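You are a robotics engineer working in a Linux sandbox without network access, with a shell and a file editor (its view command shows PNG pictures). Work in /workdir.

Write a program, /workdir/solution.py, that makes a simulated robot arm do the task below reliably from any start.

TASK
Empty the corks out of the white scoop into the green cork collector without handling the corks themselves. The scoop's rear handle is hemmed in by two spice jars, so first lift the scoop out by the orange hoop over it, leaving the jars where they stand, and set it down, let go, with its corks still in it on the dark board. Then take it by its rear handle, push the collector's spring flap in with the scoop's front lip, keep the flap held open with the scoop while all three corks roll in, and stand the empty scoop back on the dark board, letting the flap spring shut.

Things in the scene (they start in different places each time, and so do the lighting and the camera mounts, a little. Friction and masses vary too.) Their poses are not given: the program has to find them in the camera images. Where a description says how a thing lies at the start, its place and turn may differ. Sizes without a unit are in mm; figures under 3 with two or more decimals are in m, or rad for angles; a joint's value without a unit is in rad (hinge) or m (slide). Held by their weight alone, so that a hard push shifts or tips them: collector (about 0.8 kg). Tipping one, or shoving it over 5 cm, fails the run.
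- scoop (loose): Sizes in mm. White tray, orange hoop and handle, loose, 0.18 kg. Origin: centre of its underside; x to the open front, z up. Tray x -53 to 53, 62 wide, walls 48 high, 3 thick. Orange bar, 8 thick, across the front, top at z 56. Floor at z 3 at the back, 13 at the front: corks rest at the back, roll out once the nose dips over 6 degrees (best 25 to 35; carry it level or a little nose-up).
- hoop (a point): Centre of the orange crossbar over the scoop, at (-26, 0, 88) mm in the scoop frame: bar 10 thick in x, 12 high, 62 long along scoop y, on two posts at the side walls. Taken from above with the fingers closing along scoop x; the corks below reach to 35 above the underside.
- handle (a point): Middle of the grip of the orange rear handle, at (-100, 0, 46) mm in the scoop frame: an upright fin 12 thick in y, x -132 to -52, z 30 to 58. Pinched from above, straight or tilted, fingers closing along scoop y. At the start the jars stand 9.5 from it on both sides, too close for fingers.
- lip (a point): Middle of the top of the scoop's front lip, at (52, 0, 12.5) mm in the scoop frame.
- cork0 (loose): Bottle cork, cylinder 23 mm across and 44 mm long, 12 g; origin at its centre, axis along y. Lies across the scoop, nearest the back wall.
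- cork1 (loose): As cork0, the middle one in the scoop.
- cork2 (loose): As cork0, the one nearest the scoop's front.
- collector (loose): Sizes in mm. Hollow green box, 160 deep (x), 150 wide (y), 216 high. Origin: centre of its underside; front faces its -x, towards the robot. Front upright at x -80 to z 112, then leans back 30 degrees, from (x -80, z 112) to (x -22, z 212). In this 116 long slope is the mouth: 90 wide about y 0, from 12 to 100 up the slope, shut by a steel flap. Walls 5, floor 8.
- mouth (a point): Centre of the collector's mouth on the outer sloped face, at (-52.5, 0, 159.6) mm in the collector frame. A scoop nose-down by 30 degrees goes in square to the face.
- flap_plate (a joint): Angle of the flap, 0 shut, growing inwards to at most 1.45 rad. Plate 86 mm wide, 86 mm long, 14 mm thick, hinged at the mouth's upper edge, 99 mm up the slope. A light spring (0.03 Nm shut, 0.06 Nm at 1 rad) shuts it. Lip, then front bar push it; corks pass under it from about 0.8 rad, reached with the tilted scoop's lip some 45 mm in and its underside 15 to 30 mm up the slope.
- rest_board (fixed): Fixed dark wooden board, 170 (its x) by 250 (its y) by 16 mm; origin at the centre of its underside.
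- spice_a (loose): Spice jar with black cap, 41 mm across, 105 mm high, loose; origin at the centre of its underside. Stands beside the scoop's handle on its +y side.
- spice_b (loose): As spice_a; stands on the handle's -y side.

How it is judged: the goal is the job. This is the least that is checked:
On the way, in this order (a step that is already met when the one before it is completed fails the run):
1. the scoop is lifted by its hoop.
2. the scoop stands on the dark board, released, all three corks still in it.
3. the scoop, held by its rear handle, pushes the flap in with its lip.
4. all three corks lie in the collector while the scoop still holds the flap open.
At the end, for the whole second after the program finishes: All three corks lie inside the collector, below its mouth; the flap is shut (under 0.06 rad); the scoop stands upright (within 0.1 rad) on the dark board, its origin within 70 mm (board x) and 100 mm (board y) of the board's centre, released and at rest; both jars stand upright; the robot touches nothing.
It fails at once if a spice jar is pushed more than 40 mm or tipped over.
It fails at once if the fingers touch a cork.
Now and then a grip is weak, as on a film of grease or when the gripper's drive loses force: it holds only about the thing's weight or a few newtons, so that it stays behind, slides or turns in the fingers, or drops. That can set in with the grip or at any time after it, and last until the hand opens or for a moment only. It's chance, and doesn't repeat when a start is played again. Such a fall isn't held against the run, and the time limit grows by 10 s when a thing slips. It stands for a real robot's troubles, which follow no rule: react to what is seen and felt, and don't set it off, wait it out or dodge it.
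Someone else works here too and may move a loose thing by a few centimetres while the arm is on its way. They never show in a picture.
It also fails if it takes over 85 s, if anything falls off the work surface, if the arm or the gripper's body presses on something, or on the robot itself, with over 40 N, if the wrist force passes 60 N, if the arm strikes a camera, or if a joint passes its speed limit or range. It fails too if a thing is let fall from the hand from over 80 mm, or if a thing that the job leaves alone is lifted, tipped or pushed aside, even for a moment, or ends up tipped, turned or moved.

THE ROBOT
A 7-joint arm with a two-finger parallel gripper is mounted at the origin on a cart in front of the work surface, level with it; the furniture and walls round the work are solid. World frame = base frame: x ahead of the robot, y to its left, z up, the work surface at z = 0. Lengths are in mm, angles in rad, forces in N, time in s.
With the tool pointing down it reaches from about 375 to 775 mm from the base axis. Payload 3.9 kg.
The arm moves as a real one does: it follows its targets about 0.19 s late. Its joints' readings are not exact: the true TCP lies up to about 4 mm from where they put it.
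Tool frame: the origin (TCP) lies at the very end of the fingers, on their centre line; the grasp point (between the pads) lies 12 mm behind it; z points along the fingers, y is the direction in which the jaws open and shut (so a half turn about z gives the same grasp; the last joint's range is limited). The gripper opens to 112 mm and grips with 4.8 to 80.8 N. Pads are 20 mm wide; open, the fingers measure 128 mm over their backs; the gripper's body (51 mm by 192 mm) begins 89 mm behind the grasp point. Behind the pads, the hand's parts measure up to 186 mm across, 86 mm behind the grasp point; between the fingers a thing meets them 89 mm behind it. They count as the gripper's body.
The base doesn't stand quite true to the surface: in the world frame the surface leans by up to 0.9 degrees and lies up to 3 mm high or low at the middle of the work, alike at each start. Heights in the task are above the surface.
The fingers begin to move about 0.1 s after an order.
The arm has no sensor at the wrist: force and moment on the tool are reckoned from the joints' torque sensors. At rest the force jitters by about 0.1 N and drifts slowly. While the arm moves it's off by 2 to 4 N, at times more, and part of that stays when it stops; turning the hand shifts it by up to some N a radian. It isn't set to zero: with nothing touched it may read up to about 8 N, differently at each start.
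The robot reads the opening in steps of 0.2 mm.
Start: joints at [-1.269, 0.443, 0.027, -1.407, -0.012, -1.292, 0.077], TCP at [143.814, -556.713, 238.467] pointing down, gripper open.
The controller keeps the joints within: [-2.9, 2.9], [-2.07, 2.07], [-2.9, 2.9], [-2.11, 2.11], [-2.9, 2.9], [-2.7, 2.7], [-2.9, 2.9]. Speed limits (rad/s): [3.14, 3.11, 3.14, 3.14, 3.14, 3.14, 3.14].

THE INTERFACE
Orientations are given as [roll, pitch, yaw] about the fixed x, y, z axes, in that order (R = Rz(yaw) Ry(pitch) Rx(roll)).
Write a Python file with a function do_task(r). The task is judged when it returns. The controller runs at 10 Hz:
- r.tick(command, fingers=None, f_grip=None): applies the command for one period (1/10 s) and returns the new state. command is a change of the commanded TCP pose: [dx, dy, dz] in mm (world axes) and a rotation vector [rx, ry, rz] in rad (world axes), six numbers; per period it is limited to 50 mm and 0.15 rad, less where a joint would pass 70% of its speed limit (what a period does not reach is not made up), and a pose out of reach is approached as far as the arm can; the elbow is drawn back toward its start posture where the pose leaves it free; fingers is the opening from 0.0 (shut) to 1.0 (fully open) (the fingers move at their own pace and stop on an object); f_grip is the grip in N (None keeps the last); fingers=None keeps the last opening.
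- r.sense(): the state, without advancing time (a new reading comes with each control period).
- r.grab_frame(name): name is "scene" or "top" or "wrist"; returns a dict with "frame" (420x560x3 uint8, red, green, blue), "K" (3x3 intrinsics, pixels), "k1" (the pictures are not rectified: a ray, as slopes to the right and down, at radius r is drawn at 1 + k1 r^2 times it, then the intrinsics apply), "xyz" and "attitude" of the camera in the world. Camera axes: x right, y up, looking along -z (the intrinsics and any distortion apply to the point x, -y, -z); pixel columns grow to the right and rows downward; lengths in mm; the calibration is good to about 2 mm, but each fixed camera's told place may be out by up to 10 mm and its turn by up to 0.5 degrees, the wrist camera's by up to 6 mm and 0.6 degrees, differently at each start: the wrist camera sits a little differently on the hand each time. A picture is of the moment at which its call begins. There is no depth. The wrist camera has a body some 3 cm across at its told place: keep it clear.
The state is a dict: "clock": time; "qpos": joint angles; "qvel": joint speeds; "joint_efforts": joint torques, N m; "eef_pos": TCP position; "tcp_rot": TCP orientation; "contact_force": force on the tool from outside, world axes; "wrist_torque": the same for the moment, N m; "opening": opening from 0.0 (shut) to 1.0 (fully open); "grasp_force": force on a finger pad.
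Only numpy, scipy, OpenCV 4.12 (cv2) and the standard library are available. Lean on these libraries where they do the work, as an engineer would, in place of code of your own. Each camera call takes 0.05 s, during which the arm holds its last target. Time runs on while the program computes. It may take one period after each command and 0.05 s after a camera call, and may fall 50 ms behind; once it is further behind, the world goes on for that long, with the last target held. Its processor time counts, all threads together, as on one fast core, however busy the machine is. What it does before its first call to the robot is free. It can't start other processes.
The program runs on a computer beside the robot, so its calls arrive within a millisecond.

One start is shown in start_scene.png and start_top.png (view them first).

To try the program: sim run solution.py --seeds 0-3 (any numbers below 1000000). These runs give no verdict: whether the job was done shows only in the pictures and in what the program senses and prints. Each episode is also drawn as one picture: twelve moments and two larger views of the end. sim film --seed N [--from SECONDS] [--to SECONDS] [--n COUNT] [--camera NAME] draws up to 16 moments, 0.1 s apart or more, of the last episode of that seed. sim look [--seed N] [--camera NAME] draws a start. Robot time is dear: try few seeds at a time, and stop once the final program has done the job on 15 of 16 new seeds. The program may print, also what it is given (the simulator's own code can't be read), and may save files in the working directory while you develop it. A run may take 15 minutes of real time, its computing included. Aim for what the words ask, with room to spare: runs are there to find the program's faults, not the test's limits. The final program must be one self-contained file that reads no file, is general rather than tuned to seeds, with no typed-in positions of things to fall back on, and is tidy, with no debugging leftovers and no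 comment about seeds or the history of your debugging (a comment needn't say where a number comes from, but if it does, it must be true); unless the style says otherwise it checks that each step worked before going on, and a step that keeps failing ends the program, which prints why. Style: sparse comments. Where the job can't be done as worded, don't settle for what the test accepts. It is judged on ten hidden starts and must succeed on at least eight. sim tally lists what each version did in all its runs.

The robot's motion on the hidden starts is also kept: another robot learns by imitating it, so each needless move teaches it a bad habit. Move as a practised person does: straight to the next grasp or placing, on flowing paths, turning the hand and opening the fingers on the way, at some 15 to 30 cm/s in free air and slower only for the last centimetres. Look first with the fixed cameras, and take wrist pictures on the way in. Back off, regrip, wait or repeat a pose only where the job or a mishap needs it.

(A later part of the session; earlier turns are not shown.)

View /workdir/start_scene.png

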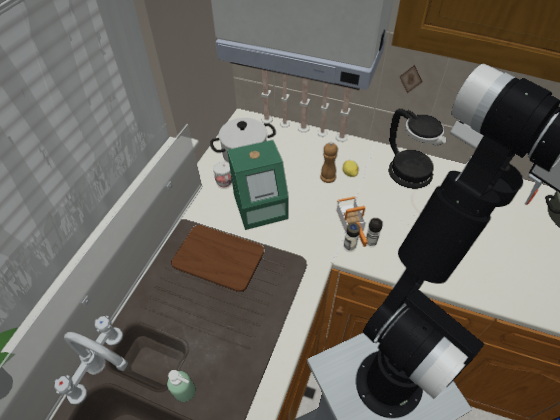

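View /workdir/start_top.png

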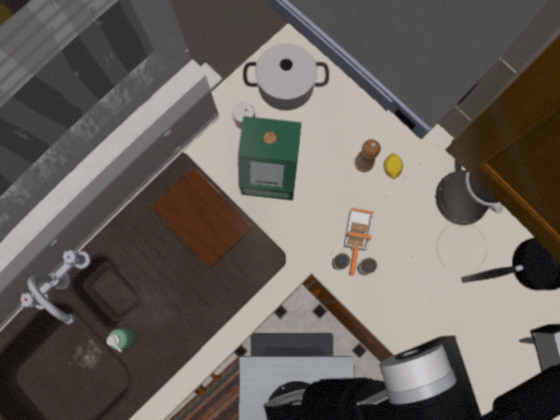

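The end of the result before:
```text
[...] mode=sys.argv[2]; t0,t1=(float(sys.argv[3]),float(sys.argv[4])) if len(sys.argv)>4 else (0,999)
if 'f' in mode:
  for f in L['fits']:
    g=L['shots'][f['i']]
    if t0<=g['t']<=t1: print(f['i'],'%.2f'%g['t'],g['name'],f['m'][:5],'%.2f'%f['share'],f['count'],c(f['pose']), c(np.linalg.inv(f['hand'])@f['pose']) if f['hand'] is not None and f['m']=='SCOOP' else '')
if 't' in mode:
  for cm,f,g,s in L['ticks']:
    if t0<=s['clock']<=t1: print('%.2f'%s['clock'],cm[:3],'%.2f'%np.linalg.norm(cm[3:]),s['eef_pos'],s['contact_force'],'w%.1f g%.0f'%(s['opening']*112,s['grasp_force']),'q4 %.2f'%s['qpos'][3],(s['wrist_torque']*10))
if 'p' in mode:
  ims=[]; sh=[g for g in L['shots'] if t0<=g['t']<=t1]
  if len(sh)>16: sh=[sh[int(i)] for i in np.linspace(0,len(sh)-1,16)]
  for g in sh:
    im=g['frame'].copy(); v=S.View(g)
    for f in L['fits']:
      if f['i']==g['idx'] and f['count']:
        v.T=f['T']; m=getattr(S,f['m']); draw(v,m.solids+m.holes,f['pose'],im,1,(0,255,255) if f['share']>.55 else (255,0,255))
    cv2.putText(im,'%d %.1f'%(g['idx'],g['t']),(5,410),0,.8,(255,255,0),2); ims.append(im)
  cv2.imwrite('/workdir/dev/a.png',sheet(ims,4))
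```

```bash
cd /workdir && cat dev/out; ls -lt dev/log | head -6; cat dev/z3.py; sim tally | tail -20
```

```text
seed 11: ran (21.88 s, 0.68 s of it while the program computed)
  peaks (forces smoothed over 0.04 s; joint_speed as a share of its limit): {'wrist_N': 18.92, 'joint_speed': 0.46}
  printed:
    8.6 DBG board z 0.9595037444117893 1.7598143093228913
    11.7 DBG cork 0.6253926268804761
    20.4 DBG end 0.0
    20.5 DBG flap 1.008257692661441
    20.5 done: the scoop is emptied and back on the board
    /workdir/dev/log/8173813249.pkl
seed 12: ran (22.27 s, 0.47 s of it while the program computed)
  peaks (forces smoothed over 0.04 s; joint_speed as a share of its limit): {'wrist_N': 23.42, 'joint_speed': 0.44}
  printed:
    8.7 DBG board z 2.5582452269405804 3.1964997966725974
    11.8 DBG cork 0.5952123552123552
    20.8 DBG end 0.0
    20.9 DBG flap 0.9987861006396136
    20.9 done: the scoop is emptied and back on the board
    /workdir/dev/log/8162574669.pkl
seed 13: ran (40.53 s, 1.23 s of it while the program computed)
  peaks (forces smoothed over 0.04 s; joint_speed as a share of its limit): {'wrist_N': 44.37, 'joint_speed': 0.43}; upsets: ['collector was moved 32 mm at 14.5 s']
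  printed:
    8.6 DBG board z 2.9015686286018023 4.8596998249395185
    11.9 DBG cork 0.5301055245189323
    17.1 a cork stays behind: tipping further
    19.1 a cork stays behind: tipping further
    25.4 DBG end 0.0
    25.4 mishap: a cork is still in the scoop
    26.9 the collector has been moved
    27.1 DBG cork 0.0
    27.9 mishap: the grip gives way
    29.6 DBG cork 0.0
    38.9 DBG end 0.0
    39.0 DBG flap 0.9867424320346669
    39.0 done: the scoop is emptied and back on the board
    /workdir/dev/log/8215972507.pkl
seed 14: ran (26.58 s, 0.28 s of it while the program computed)
  peaks (forces smoothed over 0.04 s; joint_speed as a share of its limit): {'wrist_N': 21.75, 'joint_speed': 0.47}
  printed:
    4.6 mishap: the grip gives way
    11.8 DBG board z 2.8700603381765704 2.890744513321607
    15.1 DBG cork 0.4488917238080051
    25.1 DBG end 0.0
    25.2 DBG flap 1.0047446100388888
    25.2 done: the scoop is emptied and back on the board
    /workdir/dev/log/8175460791.pkl
seed 11 drawn, picture: /workdir/pics/film_39_11.png
seed 12 drawn, picture: /workdir/pics/film_39_12.png
seed 13 drawn, picture: /workdir/pics/film_39_13.png
seed 14 drawn, picture: /workdir/pics/film_39_14.png
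4 run
total 135764
-rw-r--r-- 1 agent agent 23669269 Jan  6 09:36 8215972507.pkl
-rw-r--r-- 1 agent agent 14678937 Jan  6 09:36 8175460791.pkl
-rw-r--r-- 1 agent agent 12662177 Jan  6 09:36 8173813249.pkl
-rw-r--r-- 1 agent agent 12367373 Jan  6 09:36 8162574669.pkl
-rw-r--r-- 1 agent agent  5246221 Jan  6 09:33 8004341962.pkl
import sys,pickle,re; sys.path[:0]=['/workdir','/workdir/dev']
import numpy as np, cv2, solution as S
from numpy.linalg import inv
np.set_printoptions(precision=1,suppress=True,linewidth=200)
c=lambda T:(S.coords(T)*[1,1,1,57.3,57.3,57.3])[[0,1,2,5]]
for n in sys.argv[1:]+re.findall(r'log/(\d+)\.pkl',open('/workdir/dev/out').read()):
  L=pickle.load(open('/workdir/dev/log/%s.pkl'%n,'rb')); F=L['fits']
  for g in L['shots']: g['frame']=cv2.imdecode(g['frame'],1)
  w=S.View(L['shots'][0]).white; w=w*230/w.max()
  cl=[f['pose'][:3,3] for f in F if f['m']=='SCOOP' and f['hand'] is not None and f['free'][0]==30 and f['free'][2]==0]
  a,b=cl[0],cl[-1]-(0,0,16); out=[]
  for f in F:
    g=L['shots'][f['i']]
    if f['m']!='COLLECTOR' or g['name']!='wrist': continue
    v=S.View(g,w); v.T=f['T']; v.clear=np.unpackbits(f['clear']).reshape(420,560)
    if f['free'][2]:
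        if f['count']>55: C=f['pose']; out.append('pass %.1f(%d)'%(C[2,3],f['count']))
        continue
    o=S.fit(v,S.COLLECTOR._replace(holes=[]),f['pose'],(10,10,10,0,0,.1),(14,5,2))
    if o.count>15: out.append('%.1f: %.1f,%.1f(%d)'%(g['t'],o.pose[0,3],o.pose[2,3],o.count))
  d=(b-a)[:2]; t=(C[:2,3]-a[:2])@d/(d@d)
  print(n,'line %.1f'%(a[2]+t*(b[2]-a[2])),' '.join(out))
versions 1-6: 20 runs
version 7, dev/logged.py: 1 runs, on seeds 0; peak wrist force 22 N, highest fall 96 mm, largest shift of a thing to be left alone 0 mm
version 8, dev/logged.py: 4 runs, on seeds 4-7; peak wrist force 24 N, highest fall 86 mm, largest shift of a thing to be left alone 0 mm
version 9, dev/logged.py: 1 runs, on seeds 7; peak wrist force 24 N, highest fall 1 mm, largest shift of a thing to be left alone 0 mm
version 10, dev/logged.py: 1 runs, on seeds 7; peak wrist force 22 N, highest fall 76 mm, largest shift of a thing to be left alone 0 mm
version 11, dev/logged.py: 1 runs, on seeds 8; peak wrist force 17 N, highest fall 4 mm, largest shift of a thing to be left alone 0 mm
version 12, dev/logged.py: 1 runs, on seeds 8; peak wrist force 6 N, highest fall 0 mm, largest shift of a thing to be left alone 0 mm
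version 13, dev/logged.py: 1 runs, on seeds 8; peak wrist force 16 N, highest fall 92 mm, largest shift of a thing to be left alone 0 mm
version 14, dev/logged.py: 1 runs, on seeds 8; peak wrist force 18 N, highest fall 68 mm, largest shift of a thing to be left alone 0 mm
version 15, dev/logged.py: 1 runs, on seeds 8; peak wrist force 23 N, highest fall 71 mm, largest shift of a thing to be left alone 0 mm
version 16, dev/logged.py: 1 runs, on seeds 8; peak wrist force 17 N, highest fall 76 mm, largest shift of a thing to be left alone 0 mm
version 17, dev/logged.py: 2 runs, on seeds 9-10; peak wrist force 5 N, highest fall 67 mm, largest shift of a thing to be left alone 0 mm
version 18, dev/logged.py: 4 runs, on seeds 11-14; peak wrist force 44 N, highest fall 84 mm, largest shift of a thing to be left alone 0 mm
The program as it stands hasn't run.
```

```bash
cd /workdir && python3 dev/show.py 8215972507 ftp 12.6 16.4; python3 dev/z3.py; python3 dev/show.py 8162574669 ft 12.6 17.4
```

```bash
cd /workdir && python3 dev/show.py 8215972507 p 13.4 15.9
```

View /workdir/dev/a.png

```text
42 12.71 wrist SCOOP 0.90 54 [487.2 352.   38.9  -0.   -0.2  14.7] [ 87.    0.7 -31.1   0.2   5.9   0.5]
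43 12.96 top COLLE 0.90 85 [749.6  68.4   0.    0.    0.   -8.2] 
44 13.21 wrist SCOOP 0.87 52 [498.  316.4  99.3   0.   -1.8  11.8] [ 87.    0.7 -31.2   0.2   5.9   0.5]
44 13.21 wrist COLLE 0.00 0 [736.7  68.6  -0.9   0.    0.   -7.1] 
45 13.46 top COLLE 0.94 88 [749.5  68.4   0.    0.    0.   -8.2] 
46 13.71 wrist SCOOP 0.90 54 [539.1 187.1 131.8   0.   -1.8   1. ] [ 87.    0.7 -31.2   0.2   5.9   0.5]
46 13.71 wrist COLLE 0.94 15 [739.6  66.2  -0.9   0.    0.   -7.2] 
47 13.96 top COLLE 0.95 89 [749.   68.4   0.    0.    0.   -8.2] 
48 14.21 wrist SCOOP 0.97 58 [574.4  90.7 137.5   0.1  -1.9  -6.9] [ 87.    0.7 -31.2   0.2   5.9   0.5]
48 14.21 wrist COLLE 0.95 21 [737.   67.7  -0.9   0.    0.   -7.2] 
49 14.46 wrist SCOOP 0.98 59 [592.8  83.2 134.1  -0.1  -0.8  -7.3] [ 87.    0.7 -31.2   0.2   5.9   0.5]
49 14.46 wrist COLLE 0.96 26 [736.5  67.3  -0.9   0.    0.   -7.7] 
50 14.71 wrist SCOOP 0.90 56 [610.8  82.4 132.7  -0.1   0.5  -7.3] [ 87.3   0.7 -30.5   0.2   5.5   0.5]
50 14.71 wrist COLLE 0.07 2 [741.2  66.7  -0.9   0.    0.   -7.7] 
51 14.96 wrist SCOOP 0.89 55 [623.7  81.4 132.8  -0.2   5.1  -7.6] [ 87.2   0.7 -30.6   0.2   5.6   0.5]
51 14.96 wrist COLLE 0.07 2 [731.2  68.   -0.9   0.    0.   -7.7] 
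52 15.21 wrist SCOOP 0.89 55 [630.5  80.9 137.9  -0.2  13.2  -7.8] [ 87.2   0.7 -30.7   0.2   5.6   0.5]
52 15.21 wrist COLLE 0.13 4 [735.8  67.4  -0.9   0.    0.   -7.7] 
53 15.46 wrist SCOOP 0.84 49 [638.8  79.9 138.8  -0.1  18.5  -7.8] [ 87.8   0.7 -29.3   0.2   4.7   0.5]
53 15.46 wrist COLLE 0.05 1 [744.6  66.2  -0.9   0.    0.   -7.7] 
54 15.71 wrist SCOOP 0.84 48 [651.1  80.7 139.7   0.3  20.7  -7.6] [ 88.8   0.7 -26.6   0.2   3.    0.5]
54 15.71 wrist COLLE 0.03 1 [727.5  68.6  -0.9   0.    0.   -7.7] 
55 16.06 wrist SCOOP 0.28 16 [656.9  79.7 136.1   0.3  24.5  -7.3] [ 88.9   0.7 -26.3   0.2   2.8   0.5]
55 16.06 wrist SCOOP 0.77 46 [660.2  79.2 137.3   0.3  20.9  -7.3] [ 91.5   0.8 -23.9   0.2  -0.8   0.5]
56 16.31 wrist SCOOP 0.29 17 [657.4  79.7 136.9   0.3  24.6  -7.3] [ 89.    0.7 -26.    0.2   2.6   0.5]
56 16.31 wrist SCOOP 0.73 44 [660.3  79.3 137.9   0.3  21.5  -7.3] [ 91.3   0.8 -24.    0.2  -0.5   0.5]
12.71 [-0.4 -0.1 17.5] 0.03 [400.2 329.3  60.6] [ 1.7  1.8 -2.4] w11.4 g80 q4 -1.94 [-0.5  3.8 -1.8]
12.86 [ 2.1 -6.7 18.7] 0.01 [401.2 330.2  75.2] [1.7 1.8 1.2] w11.4 g80 q4 -1.94 [-0.8  7.7 -0.9]
12.96 [  5.1 -15.6  14.1] 0.03 [400.2 326.1  86.7] [ 1.1  2.  -0.2] w11.4 g80 q4 -1.94 [-1.5  7.7 -2.4]
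13.11 [ 10.5 -31.7  16.8] 0.05 [403.4 315.2 106.9] [ 0.1  2.2 -1.1] w11.4 g80 q4 -1.93 [ 1.   5.2 -0.4]
13.21 [  7.5 -22.2   8.2] 0.04 [409.5 298.  118.5] [ 0.8  2.3 -1.1] w11.4 g80 q4 -1.93 [ 0.4  5.9 -1. ]
13.36 [ 11.7 -34.1   8.9] 0.06 [422.  264.2 134. ] [ 2.1  0.8 -2.2] w11.4 g80 q4 -1.93 [-0.2  2.9 -0.9]
13.46 [  8.1 -23.1   3.6] 0.04 [429.4 242.6 140.9] [-0.1  2.8 -1. ] w11.4 g80 q4 -1.93 [ 0.8  6.2 -3. ]
13.61 [ 11.  -35.2   1.3] 0.06 [441.4 207.5 148.7] [ 1.   0.6 -1.5] w11.4 g80 q4 -1.92 [-0.1  4.6 -1.1]
13.71 [  6.1 -23.7   0.3] 0.04 [448.7 185.6 150.9] [-0.9  3.3 -0.8] w11.4 g80 q4 -1.92 [ 1.5  6.1 -3.7]
13.86 [ 10.5 -28.    0.4] 0.05 [458.8 149.4 152.5] [ 0.1  1.9 -3.2] w11.4 g80 q4 -1.92 [ 0.2  3.5 -4. ]
13.96 [ 8.2 -8.6  0.4] 0.01 [465.7 130.1 154.6] [-0.9  2.1 -1.4] w11.4 g80 q4 -1.92 [ 0.9  6.4 -3.5]
14.11 [11.6 -2.7  0.4] 0.01 [477.4 107.5 157.4] [ 0.8  0.6 -1.3] w11.4 g80 q4 -1.90 [-0.3  4.8 -3.2]
14.21 [ 7.8 -1.   0.2] 0.01 [484.6 101.6 156.5] [-0.1  0.8 -1.9] w11.4 g80 q4 -1.88 [ 0.7  4.8 -1.6]
14.36 [11.8 -1.4  0.4] 0.01 [496.3  95.5 155.1] [ 0.3  2.6 -2.6] w11.4 g80 q4 -1.84 [ 0.5  3.6 -5.1]
14.46 [ 7.7 -0.8  0.3] 0.01 [503.5  94.7 154.9] [ 1.6  2.8 -3. ] w11.4 g80 q4 -1.82 [ 1.2  2.5 -4.6]
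14.61 [10.9 -0.3  0.7] 0.02 [514.8  94.  154.7] [-1.8  2.  -2.2] w11.4 g80 q4 -1.77 [ 2.4  4.1 -0.9]
14.71 [ 6.4 -0.4  1.9] 0.03 [521.9  94.  155.5] [-1.9  0.9 -1.2] w11.4 g80 q4 -1.74 [2.3 4.3 0.7]
14.86 [ 7.1 -0.8 11.4] 0.09 [532.5  93.4 157.2] [-2.1  2.1  0.4] w11.4 g80 q4 -1.68 [ 2.3  7.8 -1.8]
14.96 [ 3.4 -0.4  8.3] 0.06 [537.   93.2 162.7] [-3.1  2.6  1.1] w11.4 g80 q4 -1.61 [ 2.5  7.6 -1.8]
15.11 [ 6.7 -0.9  9.2] 0.09 [545.4  92.7 172.5] [ 0.3  2.4 -0.2] w11.4 g80 q4 -1.49 [ 1.7  4.7 -2.7]
15.21 [ 4.7 -0.6  1.2] 0.04 [548.9  92.2 179.9] [-1.5  4.1  0.9] w11.4 g80 q4 -1.41 [ 1.3  5.1 -5. ]
15.36 [ 8.  -1.1  1. ] 0.04 [556.8  91.2 185. ] [-1.7  2.7  2.8] w11.4 g80 q4 -1.30 [ 2.7  4.1 -2. ]
15.46 [ 6.  -0.8  0.5] 0.02 [561.2  90.6 188.1] [-2.   2.8  7. ] w11.4 g80 q4 -1.24 [ 3.9  5.1 -1.5]
15.61 [ 9.5 -1.3  0.5] 0.03 [569.9  90.5 190.1] [-4.4  2.2 11.1] w11.4 g80 q4 -1.16 [ 4.8  3.7 -0. ]
15.71 [ 6.6 -0.9  0.2] 0.02 [575.2  90.7 192. ] [-4.4  3.  13.2] w11.4 g80 q4 -1.11 [ 4.1  6.1 -1.9]
15.86 [ 3.6 -0.5  0. ] 0.01 [583.5  89.9 191.9] [-7.9  4.8 16.6] w11.4 g80 q4 -1.03 [ 6.4 22.5 -2. ]
15.96 [0. 0. 0.] 0.00 [584.1  89.2 192.7] [-17.    4.3  21.1] w11.4 g80 q4 -1.00 [ 7.5 39.9  0.4]
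16.06 [0. 0. 0.] 0.00 [584.6  88.8 193.4] [-19.6   3.2  22.8] w11.4 g80 q4 -0.98 [ 8.9 47.6  2.8]
16.21 [0. 0. 0.] 0.00 [585.1  88.8 194.1] [-20.4   3.1  23.2] w11.4 g80 q4 -0.97 [ 9.3 50.3  3.1]
16.31 [0. 0. 0.] 0.00 [585.2  88.8 194.3] [-20.9   3.2  22.5] w11.4 g80 q4 -0.97 [ 9.2 50.   3. ]
8173813249 line -0.6 pass -3.7(56) pass -12.6(60) 13.6: 698.4,-12.6(17) 13.9: 693.9,-9.1(21) 14.1: 693.1,-1.8(32) 14.4: 693.2,-0.6(32) 14.6: 692.7,-1.0(31) 14.9: 691.7,-1.7(31) 15.1: 691.0,-2.8(23) 15.4: 691.0,-3.0(29) 15.6: 690.3,-2.3(32)
8162574669 line -0.7 pass -1.8(68) pass -0.1(58) 13.7: 672.3,-1.8(21) 14.2: 670.9,-1.7(23) 14.4: 670.5,-0.3(30) 14.7: 670.3,-0.2(31) 14.9: 670.0,-0.2(29) 15.2: 668.7,-1.9(18) 15.4: 669.0,-1.7(22) 15.7: 672.7,-2.2(28)
8215972507 line 0.4 pass -0.9(69) pass 0.5(66) 13.7: 739.6,-0.9(16) 14.2: 737.0,-0.8(21) 14.5: 736.5,1.8(27) 32.2: 763.9,1.4(23) 32.5: 763.6,2.0(28) 32.7: 763.4,1.9(31) 33.0: 762.9,1.3(29) 33.2: 762.2,0.2(21) 33.5: 762.0,-0.1(26) 33.7: 762.0,0.4(31)
8175460791 line -1.3 pass -0.9(57) pass -1.1(64) 17.4: 686.4,-1.5(26) 17.9: 684.0,-1.1(21) 18.2: 683.4,0.8(26) 18.4: 683.3,1.2(28) 18.7: 682.9,0.9(29) 18.9: 682.2,0.1(30) 19.2: 681.5,-0.9(22) 19.4: 681.4,-1.1(29)
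42 12.65 wrist SCOOP 0.83 50 [477.  342.3  36.9  -0.   -0.1  18.6] [ 86.    0.7 -31.8   0.2   6.3   0.4]
43 12.90 top COLLE 1.00 89 [667.6  60.9   0.    0.    0.  -11. ] 
44 13.15 wrist SCOOP 0.82 49 [481.4 307.  100.1   0.   -1.9  14.5] [ 86.    0.7 -31.9   0.2   6.3   0.4]
44 13.15 wrist COLLE 1.00 12 [674.7  58.   -1.8   0.    0.  -10.1] 
45 13.40 top COLLE 1.00 89 [667.6  60.9   0.    0.    0.  -11.1] 
46 13.65 wrist SCOOP 0.82 49 [497.  172.7 132.2   0.1  -1.9  -1.1] [ 86.    0.7 -31.9   0.2   6.3   0.4]
46 13.65 wrist COLLE 0.95 20 [672.4  59.6  -1.8   0.    0.   -9.9] 
47 13.90 wrist SCOOP 0.83 50 [502.6 112.5 133.3   0.   -1.8  -8.2] [ 86.    0.7 -31.9   0.2   6.3   0.4]
47 13.90 wrist COLLE 0.92 11 [671.1  61.1  -1.8   0.    0.   -9.6] 
48 14.15 wrist SCOOP 0.85 51 [514.6  89.7 135.    0.2  -1.5 -10.2] [ 86.    0.7 -31.9   0.2   6.3   0.4]
48 14.15 wrist COLLE 0.96 23 [670.9  60.3  -1.8   0.    0.  -10.7] 
49 14.40 wrist SCOOP 0.85 51 [533.4  82.2 132.4  -0.1  -0.3 -10.7] [ 85.9   0.7 -31.9   0.2   6.3   0.4]
49 14.40 wrist COLLE 0.97 28 [670.5  60.5  -1.8   0.    0.  -10.4] 
50 14.65 wrist SCOOP 0.85 51 [550.5  81.6 130.2  -0.1   1.8 -10.6] [ 85.9   0.7 -31.9   0.2   6.3   0.4]
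50 14.65 wrist COLLE 1.00 31 [670.2  60.5  -1.8   0.    0.  -10.4] 
51 14.90 wrist SCOOP 0.85 52 [560.9  79.4 132.3  -0.2   7.7 -10.5] [ 85.9   0.7 -31.9   0.2   6.3   0.4]
51 14.90 wrist COLLE 1.00 30 [669.9  60.6  -1.8   0.    0.  -10.4] 
52 15.15 wrist SCOOP 0.85 51 [567.1  78.3 136.5  -0.2  15.6 -10.5] [ 86.    0.7 -31.9   0.2   6.3   0.4]
52 15.15 wrist COLLE 1.00 18 [668.8  60.8  -1.8   0.    0.  -10.4] 
53 15.40 wrist SCOOP 0.84 51 [574.5  76.9 134.1  -0.1  21.1 -10.5] [ 85.9   0.7 -32.    0.2   6.4   0.4]
53 15.40 wrist COLLE 1.00 22 [669.   60.7  -1.8   0.    0.  -10.4] 
54 15.65 wrist SCOOP 0.88 51 [584.9  75.3 129.6  -0.   25.8 -10.4] [ 85.1   0.7 -33.7   0.2   7.5   0.4]
54 15.65 wrist COLLE 1.00 29 [672.9  60.   -1.8   0.    0.  -10.4] 
55 16.00 wrist SCOOP 0.90 53 [592.9  75.2 125.6   0.2  29.3 -10.2] [ 84.2   0.7 -35.6   0.2   8.8   0.4]
56 16.65 wrist SCOOP 0.88 52 [593.7  74.4 125.2   0.   29.6 -10.3] [ 84.1   0.7 -36.    0.2   9.    0.5]
57 16.90 wrist SCOOP 0.90 53 [592.8  73.8 125.1  -0.1  28.9 -10.4] [ 84.6   0.7 -35.    0.2   8.3   0.4]
58 17.15 wrist SCOOP 0.85 52 [576.9  75.8 135.3  -0.   27.6 -10.5] [ 84.    0.7 -36.1   0.2   9.1   0.5]
59 17.40 wrist SCOOP 0.90 53 [550.6  82.3 150.   -0.   22.5 -10.5] [ 84.3   0.7 -35.6   0.2   8.7   0.4]
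12.65 [-0.4 -0.1 17.6] 0.02 [392.7 313.9  58.9] [ 1.8  3.  -5. ] w11.4 g80 q4 -1.99 [-11.4   7.3  -3.7]
12.80 [ 0.5 -6.5 19.2] 0.02 [393.9 315.   73.7] [ 2.5  2.8 -3.8] w11.4 g80 q4 -1.99 [-7.2  7.8 -4. ]
12.90 [  1.3 -15.1  14.8] 0.04 [392.3 310.9  85.6] [ 1.4  3.2 -3.1] w11.4 g80 q4 -1.99 [-6.   8.1 -3.3]
13.05 [  2.7 -30.7  17.7] 0.08 [392.3 298.9 106. ] [ 1.3  3.8 -3.3] w11.4 g80 q4 -1.99 [-6.6  6.9 -2.2]
13.15 [  2.  -21.7   8.6] 0.05 [394.6 284.7 119.4] [ 2.1  2.7 -4.2] w11.4 g80 q4 -1.99 [-7.1 10.3 -4.4]
13.30 [  3.4 -33.6   9. ] 0.08 [399.9 254.9 136.9] [ 0.8  3.2 -3. ] w11.4 g80 q4 -2.00 [-8.2  5.1 -0.9]
13.40 [  2.7 -22.8   2.7] 0.06 [401.2 232.  143.1] [ 2.   2.9 -2.8] w11.4 g80 q4 -2.01 [-6.1  9.4 -3.5]
13.55 [  3.7 -34.    0.7] 0.09 [405.1 196.5 150.1] [ 0.4  2.4 -2.7] w11.4 g80 q4 -2.02 [-7.   5.3 -0.2]
13.65 [  2.9 -20.4   0.3] 0.05 [407.4 174.4 151.5] [ 1.2  2.6 -2.7] w11.4 g80 q4 -2.03 [-5.1  7.4 -1.4]
13.80 [  5.7 -19.4   0.4] 0.04 [411.1 140.9 152.5] [ 2.1  1.3 -2.4] w11.4 g80 q4 -2.04 [-5.4  9.5 -3.1]
13.90 [ 6.3 -4.4  0.4] 0.00 [413.9 125.4 152.7] [ 2.   1.6 -1.9] w11.4 g80 q4 -2.04 [-4.   8.4 -2.5]
14.05 [11.5 -2.5  0.4] 0.01 [418.7 108.9 154. ] [ 0.7  1.4 -2.7] w11.4 g80 q4 -2.03 [-6.3  7.9 -1. ]
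14.15 [ 7.7 -1.2  0.2] 0.01 [426.6 105.6 155. ] [ 1.3  2.  -2.2] w11.4 g80 q4 -2.01 [-3.5  7.2 -1. ]
14.30 [11.3 -1.5  0.4] 0.02 [438.7 100.6 154.3] [ 1.6  3.1 -2.8] w11.4 g80 q4 -1.97 [-6.5  7.7 -0.6]
14.40 [ 7.4 -0.9  0.4] 0.01 [446.   98.8 154.2] [ 1.6  0.5 -2.3] w11.4 g80 q4 -1.95 [-0.9  7.9 -2.6]
14.55 [10.  -2.   1.3] 0.03 [457.6  98.6 154.3] [ 0.5  0.6 -4.4] w11.4 g80 q4 -1.91 [-2.8  5.4 -0.4]
14.65 [ 5.6 -1.3  5.9] 0.05 [463.8  97.8 155.2] [ 2.2  2.8 -3.2] w11.4 g80 q4 -1.87 [-5.7  9.3 -1.9]
14.80 [ 5.4 -1.1 12.5] 0.09 [473.4  96.  159.6] [ 2.4  1.2 -3.1] w11.4 g80 q4 -1.80 [-1.5  8.4 -3.2]
14.90 [ 3.8 -0.8  7.6] 0.06 [477.3  95.1 166.3] [ 0.5  1.5 -3.8] w11.4 g80 q4 -1.73 [-4.6  7.4 -0.9]
15.05 [ 7.2 -1.3  4.6] 0.07 [485.   93.8 176.6] [ 1.3  0.9 -2.4] w11.4 g80 q4 -1.62 [-1.4  3.5 -1.2]
15.15 [ 5.  -0.9  0.7] 0.03 [488.8  93.  182. ] [ 0.1  2.3 -4.3] w11.4 g80 q4 -1.55 [-8.4  5.5  1.8]
15.30 [ 8.6 -1.6  0.8] 0.04 [496.1  91.5 185.1] [-1.   0.7 -2.8] w11.4 g80 q4 -1.47 [-0.6  3.9 -0.3]
15.40 [ 6.2 -1.1  0.4] 0.02 [500.8  90.6 186.9] [-0.1  3.4 -3.4] w11.4 g80 q4 -1.42 [-7.4  7.7  1.9]
15.55 [ 9.7 -1.8  0.3] 0.03 [509.8  89.  187.4] [-1.2  2.4 -2.4] w11.4 g80 q4 -1.36 [-3.2  2.1  2.4]
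15.65 [ 4.7 -0.9  0. ] 0.01 [515.8  88.1 188.4] [-2.2  3.3 -1.8] w11.4 g80 q4 -1.32 [-5.3  0.7  5.4]
15.80 [ 0.6 -0.1  0. ] 0.00 [524.8  87.4 187.8] [ 0.7  1.5 -1.5] w11.4 g80 q4 -1.26 [-5.   0.1  1.7]
15.90 [0. 0. 0.] 0.00 [526.7  87.3 187.9] [-0.6  1.6 -3.2] w11.4 g80 q4 -1.25 [-7.4  1.9  2.8]
16.00 [0. 0. 0.] 0.00 [527.5  87.  188.5] [-1.1  1.9 -3.4] w11.4 g80 q4 -1.24 [-6.  -0.2  3.6]
16.15 [0. 0. 0.] 0.00 [527.7  86.8 188.9] [-1.7  1.9 -3.2] w11.4 g80 q4 -1.24 [-4.4 -0.5  3.7]
16.25 [0. 0. 0.] 0.00 [527.9  86.7 188.9] [-1.1  1.8 -2.9] w11.4 g80 q4 -1.24 [-3.4  0.1  2.6]
16.35 [0. 0. 0.] 0.00 [528.1  86.6 188.7] [-0.8  1.7 -2.8] w11.4 g80 q4 -1.24 [-3.   0.6  1.8]
16.45 [0. 0. 0.] 0.00 [528.3  86.5 188.6] [-1.  2. -3.] w11.4 g80 q4 -1.24 [-3.8  0.3  2.7]
16.55 [0. 0. 0.] 0.00 [528.6  86.4 188.5] [-1.   1.8 -2.9] w11.4 g80 q4 -1.24 [-3.5  0.7  2.4]
16.65 [0. 0. 0.] 0.00 [528.8  86.3 188.4] [-1.1  2.  -2.9] w11.4 g80 q4 -1.24 [-4.2  0.4  2.8]
16.80 [-2.7  0.4  1.7] 0.01 [529.   86.3 188.3] [-0.1  2.  -2.3] w11.4 g80 q4 -1.24 [-3.6  0.3  1.9]
16.90 [-8.2  1.2  5.1] 0.02 [527.   86.  187.6] [ 2.9  2.  -0.5] w11.4 g80 q4 -1.25 [-2.3 -6.   0.9]
17.05 [-19.3   3.6   9. ] 0.05 [519.8  86.1 191.7] [ 1.7  0.2 -2.9] w11.4 g80 q4 -1.28 [-2.5  0.8 -1. ]
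17.15 [-13.8   3.    1.5] 0.03 [509.8  88.3 196.2] [ 1.   0.5 -4.6] w11.4 g80 q4 -1.33 [-3.6  4.1 -1.3]
17.30 [-21.2   4.5  -0.3] 0.05 [491.5  92.3 204.1] [ 0.6 -0.  -3.3] w11.4 g80 q4 -1.43 [-3.8  2.4 -0.8]
17.40 [-13.8   3.5  -0.5] 0.03 [478.5  95.7 204.7] [ 2.2  1.8 -2.3] w11.4 g80 q4 -1.49 [-4.3  1.1 -0.2]
```

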